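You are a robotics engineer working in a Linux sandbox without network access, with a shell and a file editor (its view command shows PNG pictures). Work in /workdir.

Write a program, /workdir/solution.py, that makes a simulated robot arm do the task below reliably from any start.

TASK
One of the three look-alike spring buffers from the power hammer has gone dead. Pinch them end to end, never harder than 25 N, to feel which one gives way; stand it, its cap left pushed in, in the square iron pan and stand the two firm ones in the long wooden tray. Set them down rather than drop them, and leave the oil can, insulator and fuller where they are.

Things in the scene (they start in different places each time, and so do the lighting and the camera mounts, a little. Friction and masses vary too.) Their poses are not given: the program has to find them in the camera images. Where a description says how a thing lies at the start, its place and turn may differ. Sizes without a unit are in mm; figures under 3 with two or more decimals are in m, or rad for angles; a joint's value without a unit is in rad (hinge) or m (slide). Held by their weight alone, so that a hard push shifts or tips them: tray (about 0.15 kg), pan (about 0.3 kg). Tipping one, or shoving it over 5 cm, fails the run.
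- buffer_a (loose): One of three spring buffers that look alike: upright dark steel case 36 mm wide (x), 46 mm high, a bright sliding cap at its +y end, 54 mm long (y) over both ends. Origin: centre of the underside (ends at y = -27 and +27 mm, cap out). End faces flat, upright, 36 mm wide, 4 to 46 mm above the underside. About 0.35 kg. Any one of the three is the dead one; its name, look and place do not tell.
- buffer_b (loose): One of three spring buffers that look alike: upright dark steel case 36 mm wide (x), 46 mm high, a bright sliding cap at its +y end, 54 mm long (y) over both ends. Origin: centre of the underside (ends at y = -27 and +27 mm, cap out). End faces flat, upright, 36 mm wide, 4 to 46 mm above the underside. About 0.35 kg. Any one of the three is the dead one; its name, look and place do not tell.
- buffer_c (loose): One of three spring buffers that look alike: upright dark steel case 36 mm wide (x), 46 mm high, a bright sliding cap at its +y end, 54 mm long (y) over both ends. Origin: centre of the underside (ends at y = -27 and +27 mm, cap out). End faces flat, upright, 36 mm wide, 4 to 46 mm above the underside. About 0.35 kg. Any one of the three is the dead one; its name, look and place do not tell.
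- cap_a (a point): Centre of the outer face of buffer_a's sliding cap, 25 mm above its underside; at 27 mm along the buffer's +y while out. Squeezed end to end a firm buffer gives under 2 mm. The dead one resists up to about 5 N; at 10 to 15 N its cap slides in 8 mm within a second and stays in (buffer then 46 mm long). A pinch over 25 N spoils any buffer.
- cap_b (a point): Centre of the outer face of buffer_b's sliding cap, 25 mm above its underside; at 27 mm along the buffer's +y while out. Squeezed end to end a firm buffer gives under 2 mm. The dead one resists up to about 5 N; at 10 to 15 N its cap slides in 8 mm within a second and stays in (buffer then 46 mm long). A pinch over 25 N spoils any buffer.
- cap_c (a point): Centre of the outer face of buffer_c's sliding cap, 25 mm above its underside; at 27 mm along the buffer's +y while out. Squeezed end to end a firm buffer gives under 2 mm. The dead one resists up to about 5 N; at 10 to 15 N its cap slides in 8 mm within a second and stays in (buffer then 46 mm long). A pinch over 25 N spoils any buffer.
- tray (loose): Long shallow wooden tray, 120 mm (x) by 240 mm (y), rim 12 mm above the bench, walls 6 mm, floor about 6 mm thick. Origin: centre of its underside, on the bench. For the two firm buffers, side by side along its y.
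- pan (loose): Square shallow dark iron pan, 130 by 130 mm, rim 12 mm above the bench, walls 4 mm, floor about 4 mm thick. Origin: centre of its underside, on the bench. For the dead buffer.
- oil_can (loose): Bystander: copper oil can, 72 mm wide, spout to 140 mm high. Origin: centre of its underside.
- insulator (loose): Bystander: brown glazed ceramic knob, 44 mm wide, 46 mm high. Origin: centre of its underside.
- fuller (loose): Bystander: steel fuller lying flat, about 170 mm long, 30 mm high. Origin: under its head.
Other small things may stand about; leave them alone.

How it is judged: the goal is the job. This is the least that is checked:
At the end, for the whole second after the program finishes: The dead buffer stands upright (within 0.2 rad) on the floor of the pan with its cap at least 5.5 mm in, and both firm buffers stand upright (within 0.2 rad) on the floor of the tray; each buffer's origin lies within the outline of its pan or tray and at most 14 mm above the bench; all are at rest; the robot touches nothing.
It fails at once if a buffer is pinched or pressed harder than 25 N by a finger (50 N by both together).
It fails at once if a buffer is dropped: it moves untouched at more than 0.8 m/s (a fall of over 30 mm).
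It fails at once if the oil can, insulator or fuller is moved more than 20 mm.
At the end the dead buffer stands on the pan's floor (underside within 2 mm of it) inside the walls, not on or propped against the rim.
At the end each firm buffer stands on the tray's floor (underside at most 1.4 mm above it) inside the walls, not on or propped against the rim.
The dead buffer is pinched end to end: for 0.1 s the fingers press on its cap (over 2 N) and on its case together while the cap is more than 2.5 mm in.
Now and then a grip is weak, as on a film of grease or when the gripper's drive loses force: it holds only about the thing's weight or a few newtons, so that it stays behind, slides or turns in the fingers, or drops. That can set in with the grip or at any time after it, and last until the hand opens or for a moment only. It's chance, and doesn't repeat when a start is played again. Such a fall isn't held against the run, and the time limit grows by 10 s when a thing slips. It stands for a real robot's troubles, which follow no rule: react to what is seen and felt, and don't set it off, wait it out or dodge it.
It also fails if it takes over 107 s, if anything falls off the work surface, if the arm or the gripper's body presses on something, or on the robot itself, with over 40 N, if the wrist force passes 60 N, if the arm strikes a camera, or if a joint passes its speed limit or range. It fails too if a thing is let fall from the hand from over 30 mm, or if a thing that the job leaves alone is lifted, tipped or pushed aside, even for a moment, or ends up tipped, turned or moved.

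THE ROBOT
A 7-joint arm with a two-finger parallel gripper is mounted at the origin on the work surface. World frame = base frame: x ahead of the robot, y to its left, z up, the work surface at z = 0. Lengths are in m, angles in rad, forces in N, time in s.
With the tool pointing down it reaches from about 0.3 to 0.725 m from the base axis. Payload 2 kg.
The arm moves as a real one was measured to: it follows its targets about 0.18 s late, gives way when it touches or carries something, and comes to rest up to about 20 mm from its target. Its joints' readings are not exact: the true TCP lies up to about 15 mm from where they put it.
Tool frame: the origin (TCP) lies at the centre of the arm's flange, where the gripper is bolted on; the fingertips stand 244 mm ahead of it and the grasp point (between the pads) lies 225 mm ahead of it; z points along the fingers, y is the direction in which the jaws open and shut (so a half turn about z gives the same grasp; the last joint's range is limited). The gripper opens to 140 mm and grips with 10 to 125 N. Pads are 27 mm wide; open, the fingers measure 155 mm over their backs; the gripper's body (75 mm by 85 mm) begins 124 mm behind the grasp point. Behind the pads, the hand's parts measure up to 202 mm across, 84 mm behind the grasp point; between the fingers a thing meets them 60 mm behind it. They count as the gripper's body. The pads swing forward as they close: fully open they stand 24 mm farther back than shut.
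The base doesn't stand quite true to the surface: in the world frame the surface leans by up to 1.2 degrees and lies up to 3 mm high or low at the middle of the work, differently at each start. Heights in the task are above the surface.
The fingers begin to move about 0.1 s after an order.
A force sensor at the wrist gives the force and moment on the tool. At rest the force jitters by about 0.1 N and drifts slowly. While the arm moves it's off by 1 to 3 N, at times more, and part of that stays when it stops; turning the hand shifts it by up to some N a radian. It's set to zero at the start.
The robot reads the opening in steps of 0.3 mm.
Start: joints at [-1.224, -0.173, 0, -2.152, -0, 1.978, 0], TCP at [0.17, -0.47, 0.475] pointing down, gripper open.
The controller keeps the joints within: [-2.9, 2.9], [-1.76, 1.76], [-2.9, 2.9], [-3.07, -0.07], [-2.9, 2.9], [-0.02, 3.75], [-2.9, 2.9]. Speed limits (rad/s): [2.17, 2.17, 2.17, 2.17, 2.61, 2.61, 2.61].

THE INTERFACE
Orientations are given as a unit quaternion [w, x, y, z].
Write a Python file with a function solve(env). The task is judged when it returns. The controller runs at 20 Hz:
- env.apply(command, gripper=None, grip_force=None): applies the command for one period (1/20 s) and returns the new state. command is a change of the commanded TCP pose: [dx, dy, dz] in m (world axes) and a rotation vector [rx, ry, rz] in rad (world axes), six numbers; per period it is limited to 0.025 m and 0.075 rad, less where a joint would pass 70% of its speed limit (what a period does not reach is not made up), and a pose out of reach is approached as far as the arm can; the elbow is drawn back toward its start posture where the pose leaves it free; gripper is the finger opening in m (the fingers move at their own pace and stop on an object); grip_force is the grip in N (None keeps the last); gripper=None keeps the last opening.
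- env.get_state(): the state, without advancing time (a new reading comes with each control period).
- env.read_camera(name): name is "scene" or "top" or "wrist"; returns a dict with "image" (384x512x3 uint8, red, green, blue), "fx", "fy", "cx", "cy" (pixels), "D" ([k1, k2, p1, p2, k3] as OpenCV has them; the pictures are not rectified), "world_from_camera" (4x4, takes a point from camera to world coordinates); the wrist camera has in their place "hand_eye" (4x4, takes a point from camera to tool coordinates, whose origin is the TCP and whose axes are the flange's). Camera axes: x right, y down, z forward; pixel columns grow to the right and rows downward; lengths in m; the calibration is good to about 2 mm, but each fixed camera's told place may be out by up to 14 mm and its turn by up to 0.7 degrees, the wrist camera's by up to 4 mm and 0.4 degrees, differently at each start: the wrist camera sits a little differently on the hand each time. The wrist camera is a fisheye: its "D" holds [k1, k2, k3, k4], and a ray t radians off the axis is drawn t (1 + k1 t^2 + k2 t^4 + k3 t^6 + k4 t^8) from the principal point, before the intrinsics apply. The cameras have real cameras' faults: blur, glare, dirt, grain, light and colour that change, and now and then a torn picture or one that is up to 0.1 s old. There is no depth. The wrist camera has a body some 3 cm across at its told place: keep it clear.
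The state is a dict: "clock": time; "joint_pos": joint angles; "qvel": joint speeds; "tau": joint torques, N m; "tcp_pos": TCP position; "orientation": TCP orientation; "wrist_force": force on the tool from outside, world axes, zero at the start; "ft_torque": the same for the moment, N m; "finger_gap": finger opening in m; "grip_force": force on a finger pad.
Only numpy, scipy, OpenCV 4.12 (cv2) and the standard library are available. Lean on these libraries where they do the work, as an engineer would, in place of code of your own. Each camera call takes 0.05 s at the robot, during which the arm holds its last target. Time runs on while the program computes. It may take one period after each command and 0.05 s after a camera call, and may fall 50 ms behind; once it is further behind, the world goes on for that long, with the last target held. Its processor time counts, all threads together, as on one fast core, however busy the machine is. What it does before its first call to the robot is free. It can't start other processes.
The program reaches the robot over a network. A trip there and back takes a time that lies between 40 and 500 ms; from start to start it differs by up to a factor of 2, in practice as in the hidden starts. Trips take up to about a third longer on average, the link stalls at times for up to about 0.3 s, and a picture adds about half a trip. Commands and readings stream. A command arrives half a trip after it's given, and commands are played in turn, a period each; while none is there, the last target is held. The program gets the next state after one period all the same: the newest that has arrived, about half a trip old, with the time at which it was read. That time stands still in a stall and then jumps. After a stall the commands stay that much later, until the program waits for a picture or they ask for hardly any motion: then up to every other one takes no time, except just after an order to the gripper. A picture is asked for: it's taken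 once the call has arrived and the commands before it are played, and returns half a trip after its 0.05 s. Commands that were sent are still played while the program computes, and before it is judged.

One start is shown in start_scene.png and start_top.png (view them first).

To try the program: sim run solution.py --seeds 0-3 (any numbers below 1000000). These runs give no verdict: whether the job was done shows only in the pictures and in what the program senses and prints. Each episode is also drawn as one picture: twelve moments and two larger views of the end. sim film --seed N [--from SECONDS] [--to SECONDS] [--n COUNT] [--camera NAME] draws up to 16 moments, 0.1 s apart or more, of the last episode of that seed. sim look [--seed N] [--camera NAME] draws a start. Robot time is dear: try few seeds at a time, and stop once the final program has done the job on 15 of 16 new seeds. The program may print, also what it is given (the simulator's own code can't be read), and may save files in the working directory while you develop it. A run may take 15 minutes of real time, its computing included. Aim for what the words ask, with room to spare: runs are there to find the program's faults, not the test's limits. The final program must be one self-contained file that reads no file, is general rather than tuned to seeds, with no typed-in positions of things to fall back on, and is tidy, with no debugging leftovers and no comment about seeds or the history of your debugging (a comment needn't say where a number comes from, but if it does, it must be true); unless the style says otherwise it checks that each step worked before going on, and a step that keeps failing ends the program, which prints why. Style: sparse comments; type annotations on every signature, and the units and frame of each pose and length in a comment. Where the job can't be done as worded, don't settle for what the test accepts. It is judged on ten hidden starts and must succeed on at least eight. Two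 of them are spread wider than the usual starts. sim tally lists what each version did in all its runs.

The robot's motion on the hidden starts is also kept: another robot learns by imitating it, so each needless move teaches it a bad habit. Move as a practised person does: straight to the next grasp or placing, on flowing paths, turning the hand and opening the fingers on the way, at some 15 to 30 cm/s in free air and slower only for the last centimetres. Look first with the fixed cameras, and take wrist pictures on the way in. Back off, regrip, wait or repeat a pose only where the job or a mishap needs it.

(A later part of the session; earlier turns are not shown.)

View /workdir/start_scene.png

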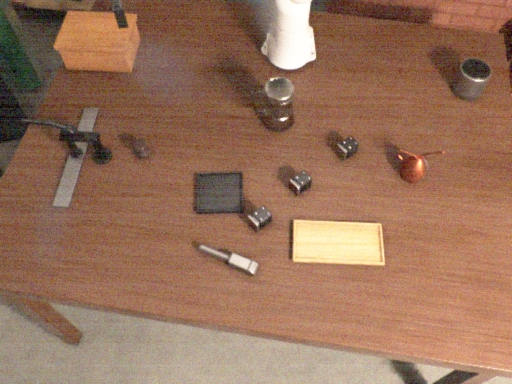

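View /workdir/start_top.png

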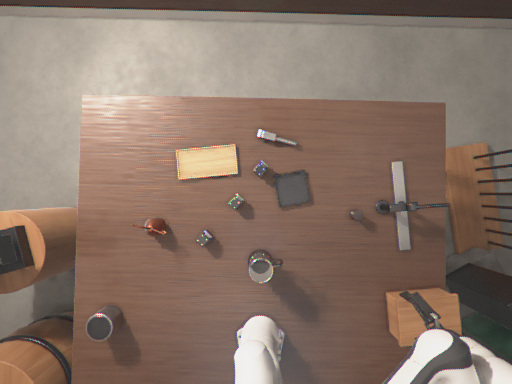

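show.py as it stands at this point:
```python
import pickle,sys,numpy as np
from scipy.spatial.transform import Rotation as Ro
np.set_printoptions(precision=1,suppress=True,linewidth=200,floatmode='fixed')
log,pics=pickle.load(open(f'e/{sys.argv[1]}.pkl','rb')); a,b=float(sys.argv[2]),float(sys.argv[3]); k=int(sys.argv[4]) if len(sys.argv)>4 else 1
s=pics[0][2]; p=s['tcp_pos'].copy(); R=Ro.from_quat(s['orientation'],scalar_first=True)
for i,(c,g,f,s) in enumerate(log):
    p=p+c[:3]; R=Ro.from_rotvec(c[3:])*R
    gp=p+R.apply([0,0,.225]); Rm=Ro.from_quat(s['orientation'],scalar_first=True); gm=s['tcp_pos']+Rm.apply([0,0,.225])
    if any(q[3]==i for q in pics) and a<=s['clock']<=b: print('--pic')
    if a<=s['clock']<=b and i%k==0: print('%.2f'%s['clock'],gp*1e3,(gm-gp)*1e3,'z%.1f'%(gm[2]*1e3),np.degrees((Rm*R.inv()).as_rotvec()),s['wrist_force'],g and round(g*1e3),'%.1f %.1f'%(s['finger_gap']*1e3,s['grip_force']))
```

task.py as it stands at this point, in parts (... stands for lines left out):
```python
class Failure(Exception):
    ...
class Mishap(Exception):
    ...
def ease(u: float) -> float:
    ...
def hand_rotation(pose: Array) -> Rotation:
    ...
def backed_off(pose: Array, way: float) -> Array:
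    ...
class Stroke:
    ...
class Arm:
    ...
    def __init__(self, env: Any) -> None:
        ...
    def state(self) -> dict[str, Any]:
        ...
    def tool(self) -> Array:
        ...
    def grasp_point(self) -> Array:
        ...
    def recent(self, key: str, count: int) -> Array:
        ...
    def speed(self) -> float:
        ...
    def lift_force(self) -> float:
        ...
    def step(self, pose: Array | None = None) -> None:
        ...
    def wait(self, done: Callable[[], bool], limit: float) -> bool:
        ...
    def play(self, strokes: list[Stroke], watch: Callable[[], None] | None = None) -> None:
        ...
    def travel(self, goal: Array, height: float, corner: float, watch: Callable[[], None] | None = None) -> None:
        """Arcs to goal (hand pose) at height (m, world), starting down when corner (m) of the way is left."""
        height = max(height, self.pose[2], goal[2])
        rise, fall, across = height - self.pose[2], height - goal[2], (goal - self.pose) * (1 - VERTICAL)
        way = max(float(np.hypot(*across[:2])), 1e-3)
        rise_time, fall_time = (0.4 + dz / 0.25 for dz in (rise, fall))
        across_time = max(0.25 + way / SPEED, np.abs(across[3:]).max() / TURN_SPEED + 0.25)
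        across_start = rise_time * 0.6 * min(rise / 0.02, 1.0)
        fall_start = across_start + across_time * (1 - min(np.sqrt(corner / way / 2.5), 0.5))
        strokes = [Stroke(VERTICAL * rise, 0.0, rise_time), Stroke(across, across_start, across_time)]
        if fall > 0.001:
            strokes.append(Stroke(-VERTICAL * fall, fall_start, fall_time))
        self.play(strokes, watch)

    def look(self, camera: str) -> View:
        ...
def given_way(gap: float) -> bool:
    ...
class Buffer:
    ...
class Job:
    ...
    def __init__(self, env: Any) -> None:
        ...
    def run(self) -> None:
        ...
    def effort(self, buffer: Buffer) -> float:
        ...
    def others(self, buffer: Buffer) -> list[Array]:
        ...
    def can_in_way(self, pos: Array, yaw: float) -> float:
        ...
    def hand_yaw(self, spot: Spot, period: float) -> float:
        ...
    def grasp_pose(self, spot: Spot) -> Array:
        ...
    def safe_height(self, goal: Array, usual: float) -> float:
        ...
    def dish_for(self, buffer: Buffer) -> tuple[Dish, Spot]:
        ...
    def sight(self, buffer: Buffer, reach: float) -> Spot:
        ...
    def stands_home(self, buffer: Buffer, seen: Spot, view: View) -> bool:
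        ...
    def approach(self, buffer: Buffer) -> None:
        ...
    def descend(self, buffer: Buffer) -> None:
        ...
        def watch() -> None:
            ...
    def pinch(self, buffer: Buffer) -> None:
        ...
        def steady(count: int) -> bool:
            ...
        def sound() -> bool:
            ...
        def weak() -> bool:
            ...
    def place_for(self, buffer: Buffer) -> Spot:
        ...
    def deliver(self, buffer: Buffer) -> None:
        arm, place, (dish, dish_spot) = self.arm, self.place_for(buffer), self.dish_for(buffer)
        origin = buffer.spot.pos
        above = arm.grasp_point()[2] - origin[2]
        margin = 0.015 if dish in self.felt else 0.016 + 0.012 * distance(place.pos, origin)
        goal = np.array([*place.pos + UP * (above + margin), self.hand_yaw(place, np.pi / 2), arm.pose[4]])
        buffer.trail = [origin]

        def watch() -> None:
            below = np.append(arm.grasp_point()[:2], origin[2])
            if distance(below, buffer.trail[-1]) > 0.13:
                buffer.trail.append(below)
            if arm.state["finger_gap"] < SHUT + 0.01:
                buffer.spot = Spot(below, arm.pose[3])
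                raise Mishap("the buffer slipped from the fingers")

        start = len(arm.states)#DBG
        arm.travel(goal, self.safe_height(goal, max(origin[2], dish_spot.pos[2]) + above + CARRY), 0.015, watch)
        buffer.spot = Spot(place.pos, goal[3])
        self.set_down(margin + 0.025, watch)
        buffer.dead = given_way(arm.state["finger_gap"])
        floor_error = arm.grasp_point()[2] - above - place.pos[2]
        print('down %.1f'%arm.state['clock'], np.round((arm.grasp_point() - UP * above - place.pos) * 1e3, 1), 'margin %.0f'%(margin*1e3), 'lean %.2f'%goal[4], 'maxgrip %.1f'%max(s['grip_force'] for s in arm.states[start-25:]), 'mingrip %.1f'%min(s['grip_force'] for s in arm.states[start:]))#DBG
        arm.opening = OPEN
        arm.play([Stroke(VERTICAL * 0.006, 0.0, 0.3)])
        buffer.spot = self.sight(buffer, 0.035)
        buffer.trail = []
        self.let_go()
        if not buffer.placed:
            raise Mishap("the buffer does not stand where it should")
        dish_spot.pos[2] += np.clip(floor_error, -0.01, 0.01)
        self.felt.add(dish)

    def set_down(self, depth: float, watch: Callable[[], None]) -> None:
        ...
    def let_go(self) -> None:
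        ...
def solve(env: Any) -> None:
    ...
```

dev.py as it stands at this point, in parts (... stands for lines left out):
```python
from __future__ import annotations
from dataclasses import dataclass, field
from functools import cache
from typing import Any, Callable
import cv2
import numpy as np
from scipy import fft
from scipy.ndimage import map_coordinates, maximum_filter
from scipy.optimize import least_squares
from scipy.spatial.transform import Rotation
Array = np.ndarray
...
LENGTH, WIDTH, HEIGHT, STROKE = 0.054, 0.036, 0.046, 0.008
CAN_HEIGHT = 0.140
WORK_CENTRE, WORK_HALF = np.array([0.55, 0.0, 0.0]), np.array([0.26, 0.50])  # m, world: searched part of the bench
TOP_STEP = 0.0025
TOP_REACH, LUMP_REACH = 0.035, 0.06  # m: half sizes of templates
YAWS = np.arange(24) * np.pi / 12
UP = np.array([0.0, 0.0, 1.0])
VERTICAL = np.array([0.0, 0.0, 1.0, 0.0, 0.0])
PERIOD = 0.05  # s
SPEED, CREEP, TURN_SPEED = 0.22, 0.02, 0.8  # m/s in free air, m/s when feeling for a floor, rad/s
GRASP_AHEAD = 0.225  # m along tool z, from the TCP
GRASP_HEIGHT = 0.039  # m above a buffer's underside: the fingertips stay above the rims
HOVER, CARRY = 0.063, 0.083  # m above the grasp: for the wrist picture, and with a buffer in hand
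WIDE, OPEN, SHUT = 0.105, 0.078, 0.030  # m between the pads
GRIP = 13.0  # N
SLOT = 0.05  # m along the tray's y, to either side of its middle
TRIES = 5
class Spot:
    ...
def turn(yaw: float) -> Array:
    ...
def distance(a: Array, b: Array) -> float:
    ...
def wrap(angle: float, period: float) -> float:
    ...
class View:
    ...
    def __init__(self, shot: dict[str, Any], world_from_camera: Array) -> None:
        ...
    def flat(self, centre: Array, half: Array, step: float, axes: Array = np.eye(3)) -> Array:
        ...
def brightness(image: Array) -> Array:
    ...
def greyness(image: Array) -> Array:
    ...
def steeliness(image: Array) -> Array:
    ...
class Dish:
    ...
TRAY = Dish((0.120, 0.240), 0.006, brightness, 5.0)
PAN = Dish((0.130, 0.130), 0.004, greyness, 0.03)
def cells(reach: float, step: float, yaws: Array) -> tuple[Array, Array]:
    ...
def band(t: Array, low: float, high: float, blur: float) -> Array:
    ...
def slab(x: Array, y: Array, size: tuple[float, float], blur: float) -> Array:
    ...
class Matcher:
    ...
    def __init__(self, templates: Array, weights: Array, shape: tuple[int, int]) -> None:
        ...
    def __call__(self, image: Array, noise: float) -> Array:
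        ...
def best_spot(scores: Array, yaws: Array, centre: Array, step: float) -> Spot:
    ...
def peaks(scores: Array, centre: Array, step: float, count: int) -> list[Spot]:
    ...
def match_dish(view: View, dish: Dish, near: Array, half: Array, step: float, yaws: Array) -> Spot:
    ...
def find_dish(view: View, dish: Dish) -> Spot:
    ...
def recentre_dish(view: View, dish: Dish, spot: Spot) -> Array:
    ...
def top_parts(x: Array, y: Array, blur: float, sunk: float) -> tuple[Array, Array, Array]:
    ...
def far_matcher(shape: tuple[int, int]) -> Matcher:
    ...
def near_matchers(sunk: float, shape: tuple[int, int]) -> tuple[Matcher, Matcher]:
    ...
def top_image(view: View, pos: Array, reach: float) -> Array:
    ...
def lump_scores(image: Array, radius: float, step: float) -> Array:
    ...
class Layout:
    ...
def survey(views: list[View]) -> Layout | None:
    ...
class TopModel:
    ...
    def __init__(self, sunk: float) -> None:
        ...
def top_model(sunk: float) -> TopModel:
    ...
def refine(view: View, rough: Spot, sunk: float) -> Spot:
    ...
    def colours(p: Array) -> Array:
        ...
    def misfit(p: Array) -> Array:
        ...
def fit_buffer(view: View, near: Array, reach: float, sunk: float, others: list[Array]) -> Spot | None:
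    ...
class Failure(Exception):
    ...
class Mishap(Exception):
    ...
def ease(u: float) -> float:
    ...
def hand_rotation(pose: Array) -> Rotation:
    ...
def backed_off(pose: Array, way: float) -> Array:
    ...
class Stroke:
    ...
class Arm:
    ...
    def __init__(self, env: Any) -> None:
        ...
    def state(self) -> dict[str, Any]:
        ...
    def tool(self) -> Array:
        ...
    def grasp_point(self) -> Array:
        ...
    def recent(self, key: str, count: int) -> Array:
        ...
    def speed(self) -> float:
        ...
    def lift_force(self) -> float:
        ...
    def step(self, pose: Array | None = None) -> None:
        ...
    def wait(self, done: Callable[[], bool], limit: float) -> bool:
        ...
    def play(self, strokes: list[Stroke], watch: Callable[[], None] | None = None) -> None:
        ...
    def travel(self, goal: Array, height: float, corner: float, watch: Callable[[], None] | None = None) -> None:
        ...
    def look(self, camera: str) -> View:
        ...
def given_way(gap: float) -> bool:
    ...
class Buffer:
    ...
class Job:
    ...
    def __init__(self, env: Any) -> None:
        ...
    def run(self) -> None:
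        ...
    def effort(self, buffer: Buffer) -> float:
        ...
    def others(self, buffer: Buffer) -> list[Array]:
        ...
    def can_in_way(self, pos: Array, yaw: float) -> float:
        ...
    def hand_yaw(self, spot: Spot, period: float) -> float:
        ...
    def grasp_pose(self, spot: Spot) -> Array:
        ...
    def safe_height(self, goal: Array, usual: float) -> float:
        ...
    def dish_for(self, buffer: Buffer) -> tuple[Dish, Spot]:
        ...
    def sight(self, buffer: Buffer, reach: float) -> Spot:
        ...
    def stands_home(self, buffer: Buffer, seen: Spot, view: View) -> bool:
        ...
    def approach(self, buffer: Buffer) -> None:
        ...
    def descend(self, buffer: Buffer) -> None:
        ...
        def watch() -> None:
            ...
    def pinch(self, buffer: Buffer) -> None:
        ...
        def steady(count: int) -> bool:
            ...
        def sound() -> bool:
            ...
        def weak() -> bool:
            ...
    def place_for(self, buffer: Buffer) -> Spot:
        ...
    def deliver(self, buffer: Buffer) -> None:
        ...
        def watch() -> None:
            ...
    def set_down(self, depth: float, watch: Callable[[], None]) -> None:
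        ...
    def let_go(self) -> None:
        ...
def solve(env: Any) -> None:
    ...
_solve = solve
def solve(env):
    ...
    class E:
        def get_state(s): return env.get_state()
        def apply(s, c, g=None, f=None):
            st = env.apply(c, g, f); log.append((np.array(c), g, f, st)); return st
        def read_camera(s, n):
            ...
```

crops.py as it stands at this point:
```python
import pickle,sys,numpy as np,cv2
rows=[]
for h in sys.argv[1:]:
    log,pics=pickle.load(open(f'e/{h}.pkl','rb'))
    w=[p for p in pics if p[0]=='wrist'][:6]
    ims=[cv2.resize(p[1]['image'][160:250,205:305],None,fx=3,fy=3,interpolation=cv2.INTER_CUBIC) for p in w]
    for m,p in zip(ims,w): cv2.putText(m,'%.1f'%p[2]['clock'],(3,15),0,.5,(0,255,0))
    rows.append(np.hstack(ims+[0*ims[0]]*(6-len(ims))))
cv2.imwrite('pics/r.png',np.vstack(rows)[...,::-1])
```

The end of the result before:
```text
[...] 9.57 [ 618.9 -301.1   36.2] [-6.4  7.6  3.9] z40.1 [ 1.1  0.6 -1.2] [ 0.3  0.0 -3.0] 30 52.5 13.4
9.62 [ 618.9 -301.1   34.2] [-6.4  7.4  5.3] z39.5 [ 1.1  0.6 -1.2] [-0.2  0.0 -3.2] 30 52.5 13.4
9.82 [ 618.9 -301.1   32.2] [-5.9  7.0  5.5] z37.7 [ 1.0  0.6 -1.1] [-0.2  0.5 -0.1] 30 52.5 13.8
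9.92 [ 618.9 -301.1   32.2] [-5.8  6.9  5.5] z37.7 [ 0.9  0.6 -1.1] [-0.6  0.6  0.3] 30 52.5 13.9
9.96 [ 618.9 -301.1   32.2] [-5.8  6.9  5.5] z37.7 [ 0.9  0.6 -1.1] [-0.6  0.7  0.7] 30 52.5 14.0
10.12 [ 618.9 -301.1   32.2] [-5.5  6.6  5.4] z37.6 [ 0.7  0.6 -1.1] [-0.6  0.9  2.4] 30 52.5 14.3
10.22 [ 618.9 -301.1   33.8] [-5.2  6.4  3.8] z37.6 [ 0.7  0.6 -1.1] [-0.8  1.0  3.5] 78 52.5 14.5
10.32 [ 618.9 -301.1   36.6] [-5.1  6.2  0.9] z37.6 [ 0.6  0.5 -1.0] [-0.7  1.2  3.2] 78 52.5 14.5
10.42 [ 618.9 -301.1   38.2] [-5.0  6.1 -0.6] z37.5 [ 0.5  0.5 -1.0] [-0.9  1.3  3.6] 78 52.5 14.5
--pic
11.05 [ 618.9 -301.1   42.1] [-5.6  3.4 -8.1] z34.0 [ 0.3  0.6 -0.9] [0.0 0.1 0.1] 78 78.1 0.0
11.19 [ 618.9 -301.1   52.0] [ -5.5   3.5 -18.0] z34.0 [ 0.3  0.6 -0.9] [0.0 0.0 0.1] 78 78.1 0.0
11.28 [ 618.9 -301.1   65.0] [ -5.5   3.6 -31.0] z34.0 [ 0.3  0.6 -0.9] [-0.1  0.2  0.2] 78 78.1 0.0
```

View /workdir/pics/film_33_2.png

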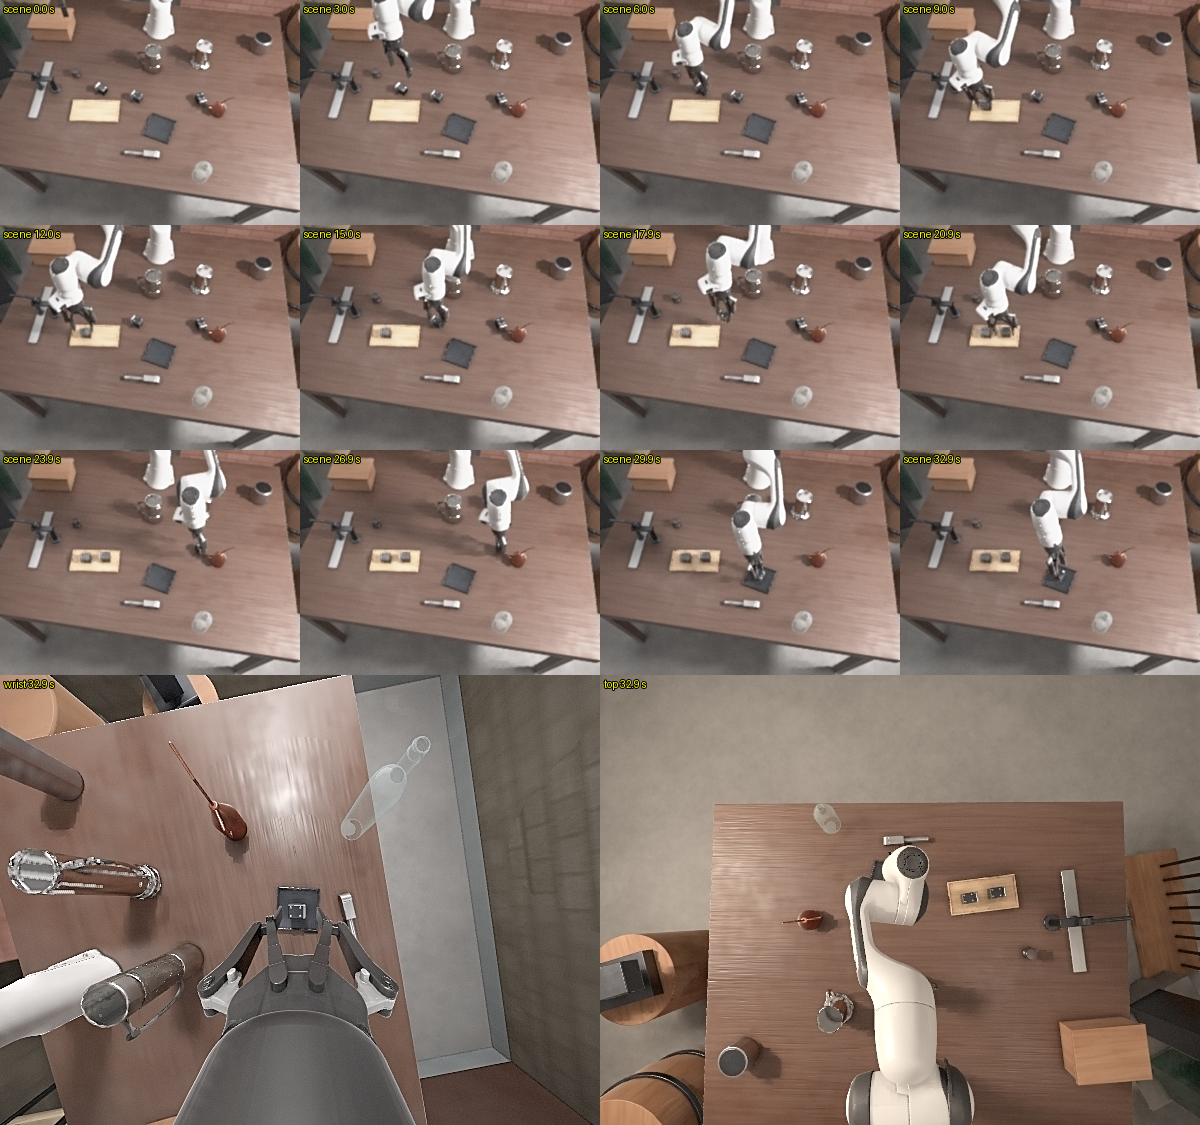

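```bash
cd /workdir; python3 - <<'E'
import pickle,numpy as np
from scipy.spatial.transform import Rotation as Ro
for h in ['541cd3','d1b04e','4e86c1','2a4190','90f9de','a425ca']:
    log,pics=pickle.load(open(f'e/{h}.pkl','rb')); out=[];p0=None
    for c,g,f,s in log:
        p=s['tcp_pos']+Ro.from_quat(s['orientation'],scalar_first=True).apply([0,0,.225])
        if s['grip_force']>5 and p0 is None: p0=p
        if s['grip_force']<1 and p0 is not None: out.append(round(np.linalg.norm(p-p0)*1e3)); p0=None
    print(h,'carried mm',out)
E
```

View /workdir/pics/film_33_8.png

View /workdir/pics/part_0_2.png

```text
541cd3 carried mm [607, 336, 345]
d1b04e carried mm [362, 209, 318]
4e86c1 carried mm [137, 171, 260]
2a4190 carried mm [179, 350, 178]
90f9de carried mm [422, 445, 191]
a425ca carried mm [285, 150, 299]
```

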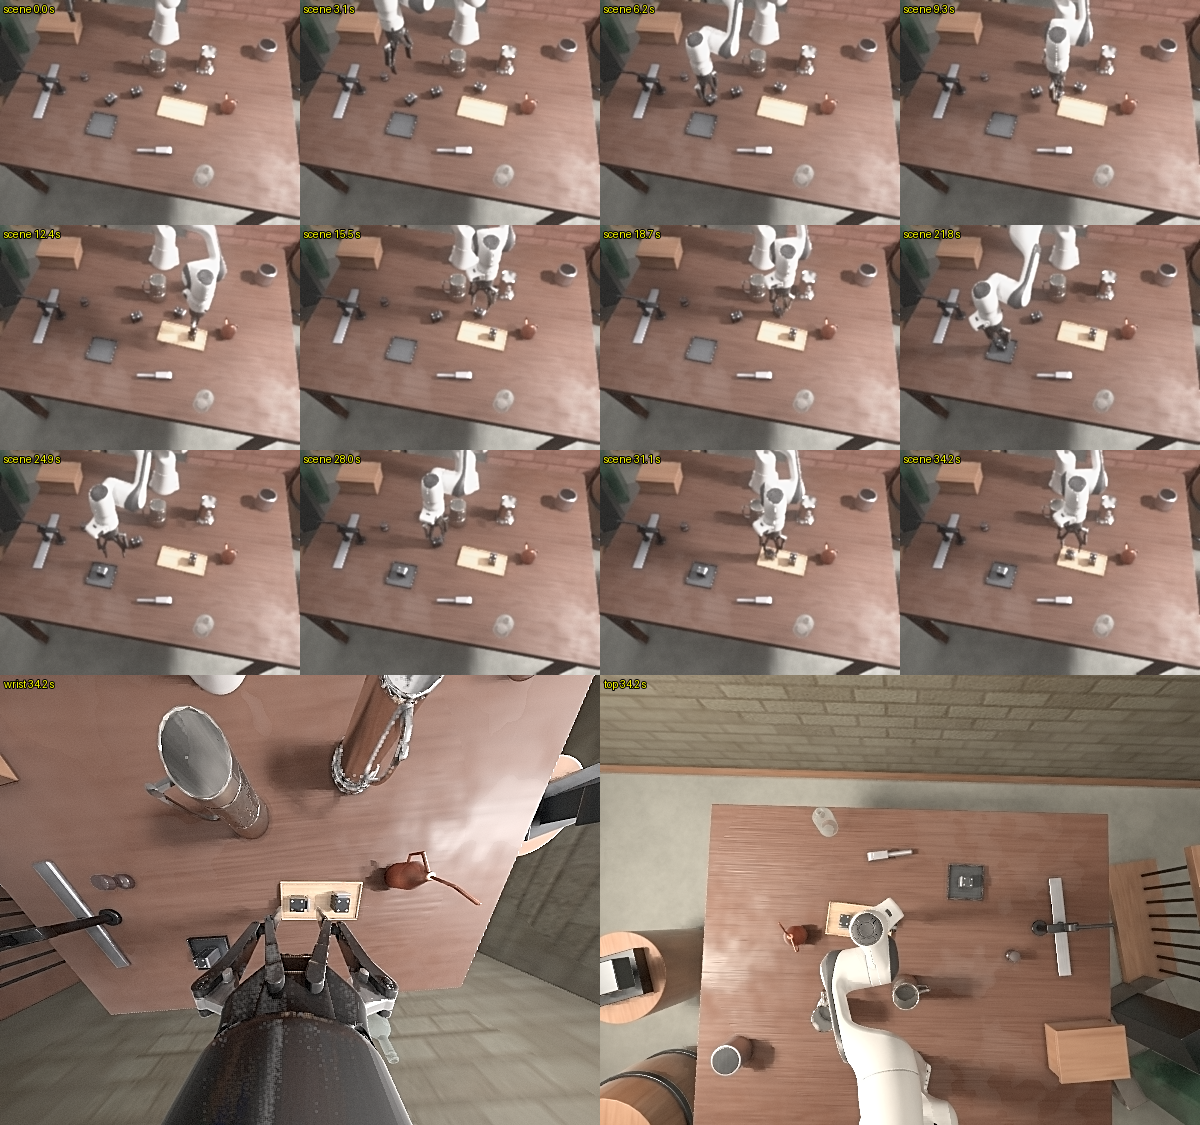

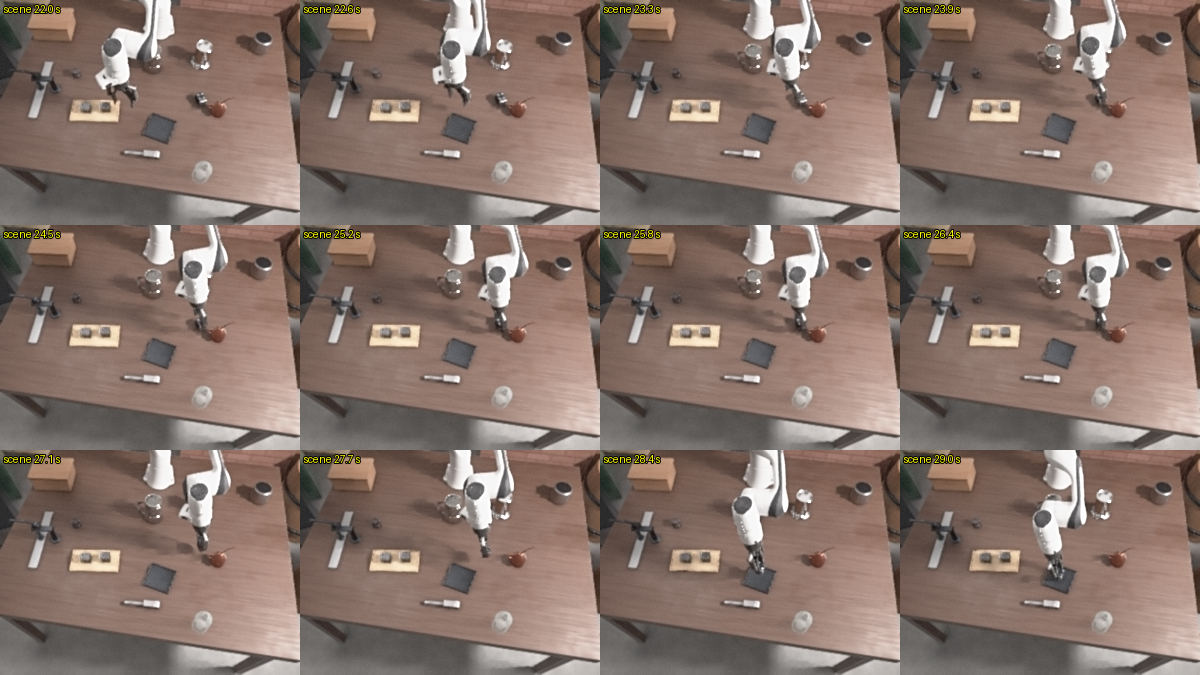

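```bash
cd /workdir; sed -i 's|(0.4 + dz / 0.25 for dz in (rise, fall))|0.4 + rise / 0.25, 0.5 + fall / 0.25|; s|margin = 0.015 if dish in self.felt else 0.016|margin = 0.016 if dish in self.felt else 0.018|' task.py; grep -n "rise_time, fall_time" task.py
python3 - <<'E'
s=open('wrap.txt').read()
s=s.replace("            st = env.apply(c, g, f);","""            if log and g is not None and g < .04:
                last = log[-1][3]
                if last['grip_force'] > 5 and F['p'] is None: F['p'] = last['tcp_pos'].copy(); F['n'] += 1
                if F['p'] is not None and F['n'] not in F['done']:
                    d = last['tcp_pos'] - F['p']; F['c'] += c[:3]
                    if (F['n'] == 1 and F['c'][2] > .004) or (F['n'] == 3 and np.hypot(*d[:2]) > .03):
                        F['done'].add(F['n']); F['k'] = 6 if F['n'] == 1 else 3; print('INJECT', last['clock'])
            else: F['p'] = None; F['c'] = np.zeros(3)
            if F['k'] > 0: F['k'] -= 1; g = .062
            st = env.apply(c, g, f);""").replace("    class E:","    F = dict(p=None, n=0, done=set(), k=0, c=np.zeros(3))\n    class E:")
open('wrap2.txt','w').write(s)
E
cat vis.py task.py wrap2.txt > dev2.py; sim run dev2.py --seeds 9,11,13
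```

```text
102:        rise_time, fall_time = 0.4 + rise / 0.25, 0.5 + fall / 0.25
seed 9: ran (40.68 s, 0.12 s of it while the program computed)
  peaks (forces smoothed over 0.04 s; joint_speed as a share of its limit): {'wrist_N': 8.23, 'joint_speed': 0.47}
  printed:
    seen 3.8 [ -4.8 -18.9   1.8] z1.8 0.05 0.94 flip 0.47 v0.073
    at 5.2 [-4.3 -1.3 -2.1]
    gap 6.8 52.7 14.0
    INJECT 6.8833
    down 10.9 [-9.2 -4.2 16.3] margin 24 lean 0.00 maxgrip 17.7 mingrip 0.0
    seen 11.6 [-5.8 -2.1 -7.7] z0.1 0.03 0.93 flip 0.36 v0.031
    room [12. 35.]
    seen 14.1 [ 2.6  2.1 -1.6] z0.2 0.02 0.93 flip 0.36 v0.010
    at 15.4 [ 5.2 -2.7 -2.2]
    gap 16.9 52.5 14.4
    down 21.1 [ -5.6  -1.1 -14.1] margin 16 lean 0.00 maxgrip 14.4 mingrip 13.4
    seen 21.8 [ -2.7   5.  -16.4] z1.5 -0.01 0.85 flip 0.32 v0.004
    room [25. 60.]
    seen 25.2 [ 2.8  5.8 -1.8] z-0.8 0.03 0.92 flip 0.55 v0.018
    at 26.5 [-2.5  1.  -1.3]
    gap 27.3 45.5 13.1
    INJECT 28.675
    29.4 s: the buffer slipped from the fingers
    seen 31.7 [-2.9 35.5 -2.7] z-3.5 0.4 0.84 flip 0.66 v0.004
    at 33.5 [-1.4  4.3 -2.7]
    gap 34.0 45.8 14.3
    down 37.7 [-4.  -0.5 -3.5] margin 20 lean 0.00 maxgrip 14.9 mingrip 13.9
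    seen 38.5 [-0.5  3.2 -0. ] z4.4 0.03 0.91 flip 0.72 v0.005
    room [31. 41.]
    log 144d23
seed 11: ran (31.06 s, 0.22 s of it while the program computed)
  peaks (forces smoothed over 0.04 s; joint_speed as a share of its limit): {'wrist_N': 17.63, 'joint_speed': 0.47}
  printed:
    seen 4.0 [ 8.4  4.3 -1.9] z-1.9 -0.05 0.96 flip 0.48 v0.010
    at 5.6 [-0.3  4.1 -2.7]
    gap 7.2 53.0 13.5
    INJECT 7.2333
    down 9.7 [-6.5  3.9 21.5] margin 20 lean 0.00 maxgrip 18.5 mingrip 0.0
    seen 10.5 [-4.7  7.3 -6.2] z-2.1 0.01 0.9 flip 0.43 v0.006
    room [28. 50.]
    seen 12.4 [-2.5 -1.2 -3.2] z-5.1 0.09 0.97 flip 0.35 v0.042
    at 13.9 [-2.2  0.5 -1.5]
    gap 15.5 52.7 13.9
    down 19.5 [ -4.4   3.1 -11.5] margin 16 lean 0.00 maxgrip 14.8 mingrip 13.3
    seen 20.3 [  7.6   5.5 -16.5] z-2.3 -0.0 0.9 flip 0.32 v0.002
    room [29. 37.]
    seen 22.8 [ 6.8 -1.2 -1.6] z-5.1 -0.01 0.93 flip 0.40 v0.009
    at 24.2 [-2.  -2.3 -1.8]
    gap 24.9 45.5 13.0
    INJECT 26.2083
    26.9 s: the buffer slipped from the fingers
    seen 28.8 [ 25.2 -22.4   0.5] z-4.6 0.09 0.89 flip 0.22 v0.007
    room [28. 10.]
    log 418a0a
seed 13: ran (40.05 s, 0.9 s of it while the program computed)
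  peaks (forces smoothed over 0.04 s; joint_speed as a share of its limit): {'wrist_N': 13.21, 'joint_speed': 0.48}
  printed:
    seen 4.5 [ -1.3 -15.7  -1.7] z-1.7 -0.04 0.88 flip 0.49 v0.077
    at 6.1 [-3.4 -0.4 -2.4]
    gap 7.7 52.7 13.9
    INJECT 7.7333
    down 11.0 [-8.8 -2.6 23.1] margin 22 lean 0.00 maxgrip 21.3 mingrip 0.0
    seen 11.8 [-6.9  0.9 -0.2] z4.0 0.03 0.95 flip 0.40 v0.010
    room [17. 43.]
    seen 15.2 [-3.2  4.4  4.4] z2.7 -0.1 0.89 flip 0.36 v0.022
    at 16.7 [-2.6 -2.4 -2.3]
    gap 18.2 52.5 13.8
    down 21.8 [-4.3 -0.8 -5.8] margin 16 lean 0.00 maxgrip 14.1 mingrip 13.4
    unseen
    seen 23.3 [  3.2   4.6 -11.3] z3.0 0.0 0.71 flip 0.34 v0.003
    room [26. 41.]
    seen 25.8 [1.7 1.2 2.5] z3.0 0.03 0.9 flip 0.52 v0.034
    at 27.3 [-2.6 -2.4 -1.4]
    gap 28.1 45.2 12.9
    INJECT 29.5083
    30.2 s: the buffer slipped from the fingers
    unseen
    unseen
    33.2 s: no upright buffer where one should stand
    unseen
    unseen
    34.9 s: no upright buffer where one should stand
    unseen
    unseen
    37.0 s: no upright buffer where one should stand
    unseen
    unseen
    38.5 s: no upright buffer where one should stand
    Stopped: 5 tries at one buffer failed; the last: no upright buffer where one should stand
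    log 795bbe
seed 9 drawn, picture: /workdir/pics/film_36_9.png
seed 11 drawn, picture: /workdir/pics/film_36_11.png
seed 13 drawn, picture: /workdir/pics/film_36_13.png
3 run
```

View /workdir/pics/film_36_13.png

```bash
cd /workdir; python3 - <<'E'
import pickle,numpy as np,cv2
log,pics=pickle.load(open('e/795bbe.pkl','rb'))
w=[p for p in pics if p[0]=='wrist']; w=[w[i] for i in (3,4,6,8,10,12)]
ims=[cv2.resize(p[1]['image'][110:290,155:355],None,fx=3,fy=3,interpolation=cv2.INTER_CUBIC) for p in w]
for m,p in zip(ims,w): cv2.putText(m,'%.1f'%p[2]['clock'],(3,15),0,.5,(0,255,0))
cv2.imwrite('pics/r.png',np.vstack([np.hstack(ims[:3]),np.hstack(ims[3:])])[...,::-1])
E
python3 show.py 795bbe 9.8 11.3;python3 show.py 795bbe 29.5 31
```

View /workdir/pics/r.png

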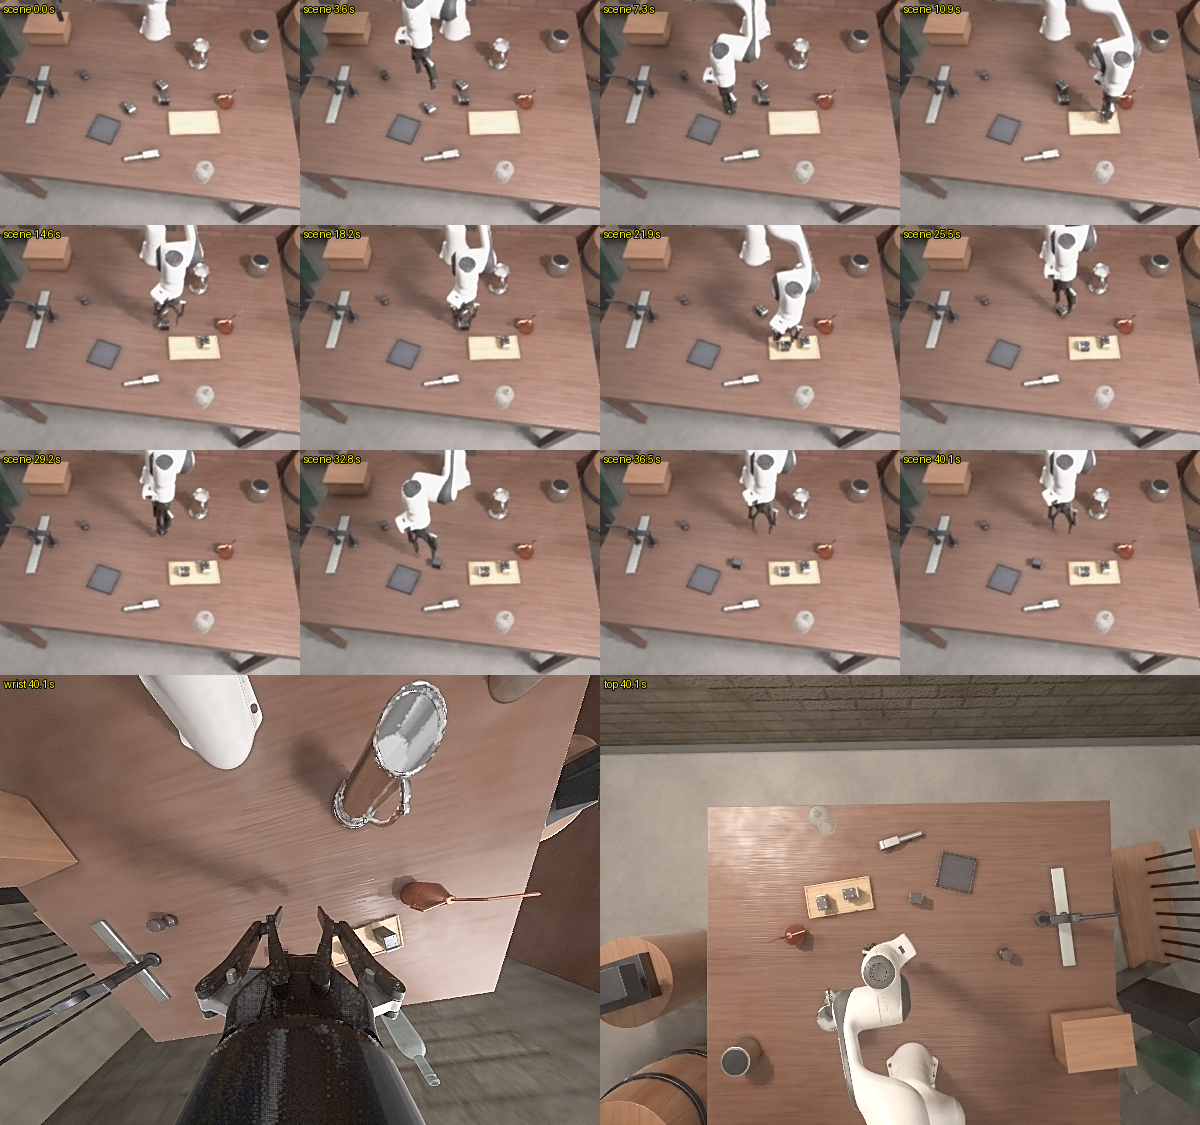

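```text
9.84 [599.9 286.4 117.2] [ -18.2 -108.5   -7.5] z109.7 [ 0.6 -0.1 11.2] [ 0.1  1.5 -2.1] 30 51.9 16.5
9.89 [600.3 291.6 115.7] [ -18.0 -100.4   -6.2] z109.5 [ 0.6 -0.1 10.5] [ 0.7  0.2 -2.7] 30 51.9 16.5
9.94 [600.6 295.6 113.0] [-17.6 -91.6  -3.5] z109.4 [ 0.6 -0.0  9.7] [-0.1  0.1 -1.8] 30 51.9 16.5
9.99 [600.8 298.2 109.2] [-17.1 -81.9   0.1] z109.3 [0.6 0.0 8.8] [-0.4  1.1 -2.9] 30 51.9 16.5
10.04 [600.9 299.5 104.6] [-16.5 -71.4   4.5] z109.1 [0.6 0.0 7.8] [-0.5  1.0 -2.1] 30 51.9 16.5
10.07 [600.9 299.7  99.4] [-16.1 -64.0   9.6] z109.0 [0.6 0.1 7.2] [-0.4  1.3 -1.9] 30 51.9 16.5
10.12 [600.9 299.7  93.9] [-15.5 -53.1  15.0] z108.9 [0.7 0.1 6.2] [ 0.1  0.6 -2.4] 30 51.9 16.5
10.17 [600.9 299.7  88.2] [-15.0 -44.6  20.5] z108.7 [0.7 0.2 5.4] [ 1.9  1.1 -3.6] 30 51.9 16.5
10.22 [600.9 299.7  82.6] [-14.4 -35.1  26.0] z108.6 [0.7 0.2 4.6] [ 1.3  1.6 -4.0] 30 51.9 16.5
10.26 [600.9 299.7  77.3] [-13.9 -27.8  31.1] z108.4 [0.7 0.3 4.0] [ 0.6  1.5 -2.4] 30 51.9 16.5
10.31 [600.9 299.7  72.5] [-13.4 -19.9  35.6] z108.1 [0.8 0.3 3.3] [-1.3  0.5 -1.9] 30 51.9 16.5
10.34 [600.9 299.7  68.4] [-13.0 -15.2  39.3] z107.8 [0.8 0.3 2.9] [-0.4 -0.4 -1.6] 30 51.9 16.5
10.39 [600.9 299.7  65.3] [-12.3  -9.1  41.5] z106.8 [0.8 0.3 2.3] [ 0.1  0.5 -2.0] 30 51.9 16.5
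10.48 [600.9 299.7  63.4] [-11.3  -1.6  39.7] z103.1 [0.8 0.4 1.6] [ 0.6  1.1 -1.6] 30 51.9 16.5
10.53 [600.9 299.7  62.9] [-11.5   0.3  36.9] z99.8 [0.8 0.6 1.4] [-0.5  1.3 -1.0] 30 51.9 16.5
10.58 [600.9 299.7  61.9] [-12.2   0.6  33.7] z95.5 [0.6 0.8 1.3] [ 0.0  0.6 -1.7] 30 51.9 16.5
10.64 [600.9 299.7  60.9] [-13.0  -0.2  28.9] z89.8 [0.4 1.2 1.1] [-0.1 -0.4 -2.2] 30 51.9 16.5
10.69 [600.9 299.7  59.9] [-13.0  -1.2  24.5] z84.4 [0.3 1.3 1.1] [ 0.2  0.2 -2.1] 30 51.9 16.5
10.74 [600.9 299.7  58.9] [-12.5  -2.2  19.9] z78.8 [0.2 1.4 1.0] [ 0.3  0.4 -2.9] 30 51.9 16.5
10.78 [600.9 299.7  57.9] [-11.8  -2.8  16.3] z74.1 [0.2 1.5 0.9] [ 0.3 -0.1 -4.3] 30 51.9 16.5
10.83 [600.9 299.7  56.9] [-11.0  -3.3  11.8] z68.7 [0.2 1.5 0.8] [ 0.2  0.2 -3.7] 30 51.9 16.5
10.88 [600.9 299.7  55.9] [-10.3  -3.6   7.8] z63.7 [0.2 1.5 0.8] [-6.6  0.3 24.8] 30 51.9 21.3
10.88 [600.9 299.7  54.9] [-10.3  -3.6   8.8] z63.7 [0.2 1.5 0.8] [-6.6  0.3 24.8] 30 51.9 21.3
10.98 [600.9 299.7  53.9] [-8.8 -2.6  9.7] z63.5 [0.2 1.3 0.8] [-1.3  0.2  5.1] 30 51.9 17.5
11.03 [600.9 299.7  54.3] [-8.7 -2.5  9.2] z63.5 [0.1 1.2 0.8] [-1.2  0.2  4.6] 78 51.9 17.3
11.03 [600.9 299.7  55.4] [-8.7 -2.5  8.1] z63.5 [0.1 1.2 0.8] [-1.2  0.2  4.6] 78 51.9 17.3
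11.07 [600.9 299.7  56.9] [-8.8 -2.5  6.6] z63.5 [0.1 1.2 0.8] [-1.7  0.1  5.3] 78 51.9 17.4
11.12 [600.9 299.7  58.3] [-8.8 -2.4  5.1] z63.4 [0.1 1.2 0.9] [-1.8 -0.3  6.2] 78 51.9 17.5
11.22 [600.9 299.7  59.4] [-8.8 -2.4  4.0] z63.4 [-0.0  1.2  0.9] [-2.3 -0.3  7.8] 78 51.9 17.7
11.27 [600.9 299.7  59.9] [-8.8 -2.4  3.5] z63.3 [-0.1  1.1  0.9] [-2.3 -0.3  8.4] 78 51.9 17.8
29.51 [554.2 -48.5 124.6] [-104.7   97.0   -5.5] z119.1 [  0.4  -0.6 -12.0] [-1.2 -0.6 -2.6] 30 45.2 13.3
29.55 [564.6 -58.4 124.6] [-109.8  100.6   -5.1] z119.5 [  0.5  -0.6 -12.5] [-0.6 -1.3 -3.9] 62 45.2 13.3
29.60 [575.0 -68.3 124.6] [-113.1  102.4   -5.0] z119.7 [  0.5  -0.7 -12.8] [-1.6  0.3 -2.7] 62 45.2 13.3
29.67 [585.3 -78.1 124.6] [-112.6  100.5   -5.0] z119.6 [  0.4  -0.8 -12.7] [-0.9  0.3 -4.5] 62 45.2 13.3
29.72 [595.4 -87.7 124.6] [-114.0  100.9   -5.2] z119.4 [  0.3  -0.8 -12.8] [-0.1 -0.7 -2.6] 30 45.2 13.3
29.76 [605.3 -97.1 124.6] [-116.2  102.2   -5.4] z119.2 [  0.2  -0.8 -13.0] [-0.5  0.6 -0.6] 30 45.2 13.3
29.81 [ 615.0 -106.3  124.6] [-116.2  101.3   -5.7] z119.0 [ -0.0  -0.8 -13.0] [-1.8  0.3 -2.5] 30 45.2 13.3
29.86 [ 624.3 -115.1  124.6] [-115.7   99.7   -5.9] z118.7 [ -0.2  -0.8 -12.8] [ 0.4  2.0 -3.3] 30 45.2 13.3
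29.92 [ 633.3 -123.6  124.6] [-112.9   96.0   -6.1] z118.5 [ -0.4  -0.8 -12.5] [ 0.3  2.0 -1.9] 30 45.2 13.3
29.97 [ 641.8 -131.8  124.6] [-111.2   93.9   -6.2] z118.4 [ -0.6  -0.8 -12.3] [-0.5 -0.3  1.3] 30 49.1 0.0
30.00 [ 649.9 -139.4  124.6] [-111.8   94.8   -5.8] z118.9 [ -0.6  -0.9 -12.5] [0.2 0.6 1.0] 30 57.2 0.0
30.03 [ 657.4 -146.5  124.6] [-111.8   95.2   -4.9] z119.7 [ -0.6  -0.9 -12.5] [-0.8  0.3  0.9] 30 61.4 0.0
30.08 [ 664.3 -153.1  124.6] [-107.6   91.8   -3.3] z121.4 [ -0.7  -1.0 -12.2] [-0.5 -0.9 -1.3] 30 61.9 0.0
30.17 [ 670.6 -159.0  124.6] [-96.0  81.4  -0.7] z123.9 [ -0.7  -1.1 -10.9] [-0.3 -0.1 -0.6] 30 46.0 0.0
30.22 [ 676.1 -164.3  124.6] [-91.5  77.0   0.4] z125.0 [ -0.7  -1.2 -10.4] [-1.2 -0.8  1.3] 30 33.5 0.0
30.27 [ 676.1 -164.3  124.6] [-81.7  67.4   1.1] z125.7 [-0.8 -1.1 -9.3] [ 0.9  0.2 -0.1] 78 30.1 0.0
30.28 [ 676.1 -164.3  124.6] [-78.6  64.2   1.2] z125.8 [-0.8 -1.1 -9.0] [ 0.6 -0.2 -0.2] 78 30.1 0.0
30.33 [ 676.1 -164.3  124.6] [-69.3  54.8   1.4] z126.0 [-0.8 -1.1 -7.9] [0.0 0.3 0.3] 78 30.1 0.0
30.42 [ 676.1 -164.3  124.6] [-54.6  39.6   1.0] z125.6 [-1.0 -0.9 -6.2] [ 2.3 -0.4 -0.5] 78 30.1 0.0
30.45 [ 676.1 -164.3  124.6] [-49.0  33.8   0.7] z125.4 [-1.0 -0.9 -5.5] [ 0.2 -1.0 -0.8] 78 30.1 0.0
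30.50 [ 676.1 -164.3  124.6] [-40.9  25.6   0.2] z124.8 [-1.1 -0.8 -4.6] [ 0.2 -0.6 -1.2] 78 30.1 0.0
30.56 [ 676.1 -164.3  124.6] [-31.9  16.8  -0.5] z124.2 [-1.2 -0.7 -3.6] [ 1.1 -0.7 -0.4] 78 30.1 0.0
30.61 [ 676.1 -164.3  124.6] [-24.8  10.0  -1.1] z123.5 [-1.2 -0.6 -2.8] [ 1.7  0.1 -0.2] 78 30.1 0.0
30.66 [ 676.1 -164.3  124.6] [-18.3   4.1  -1.8] z122.8 [-1.3 -0.5 -2.1] [1.1 0.5 0.9] 78 32.4 0.0
30.71 [ 676.1 -164.3  124.6] [-13.0  -0.5  -2.8] z121.8 [-1.3 -0.5 -1.7] [ 1.4 -1.9  0.6] 78 44.1 0.0
30.77 [ 676.1 -164.3  124.6] [-8.7 -3.9 -4.2] z120.4 [-1.3 -0.5 -1.4] [ 1.1 -2.5  0.1] 78 58.6 0.0
30.82 [ 676.1 -164.3  124.6] [-6.3 -5.1 -5.3] z119.3 [-1.3 -0.4 -1.3] [ 1.2 -1.3 -0.8] 78 71.1 0.0
30.87 [ 675.1 -163.5  124.6] [-3.6 -5.9 -6.1] z118.5 [-1.2 -0.4 -1.2] [ 0.7 -0.7 -0.8] 78 77.8 0.0
30.89 [ 672.1 -161.0  124.6] [-0.1 -8.1 -6.3] z118.3 [-1.2 -0.4 -1.2] [ 0.4 -0.5 -1.0] 78 77.8 0.0
30.93 [ 667.5 -157.1  124.6] [  5.3 -11.2  -6.5] z118.2 [-1.1 -0.4 -1.1] [ 0.4 -0.7 -0.3] 78 78.1 0.0
31.00 [ 661.6 -152.1  124.6] [ 12.0 -14.6  -6.1] z118.5 [-1.0 -0.4 -1.0] [ 0.8 -0.1 -0.2] 78 78.1 0.0
```

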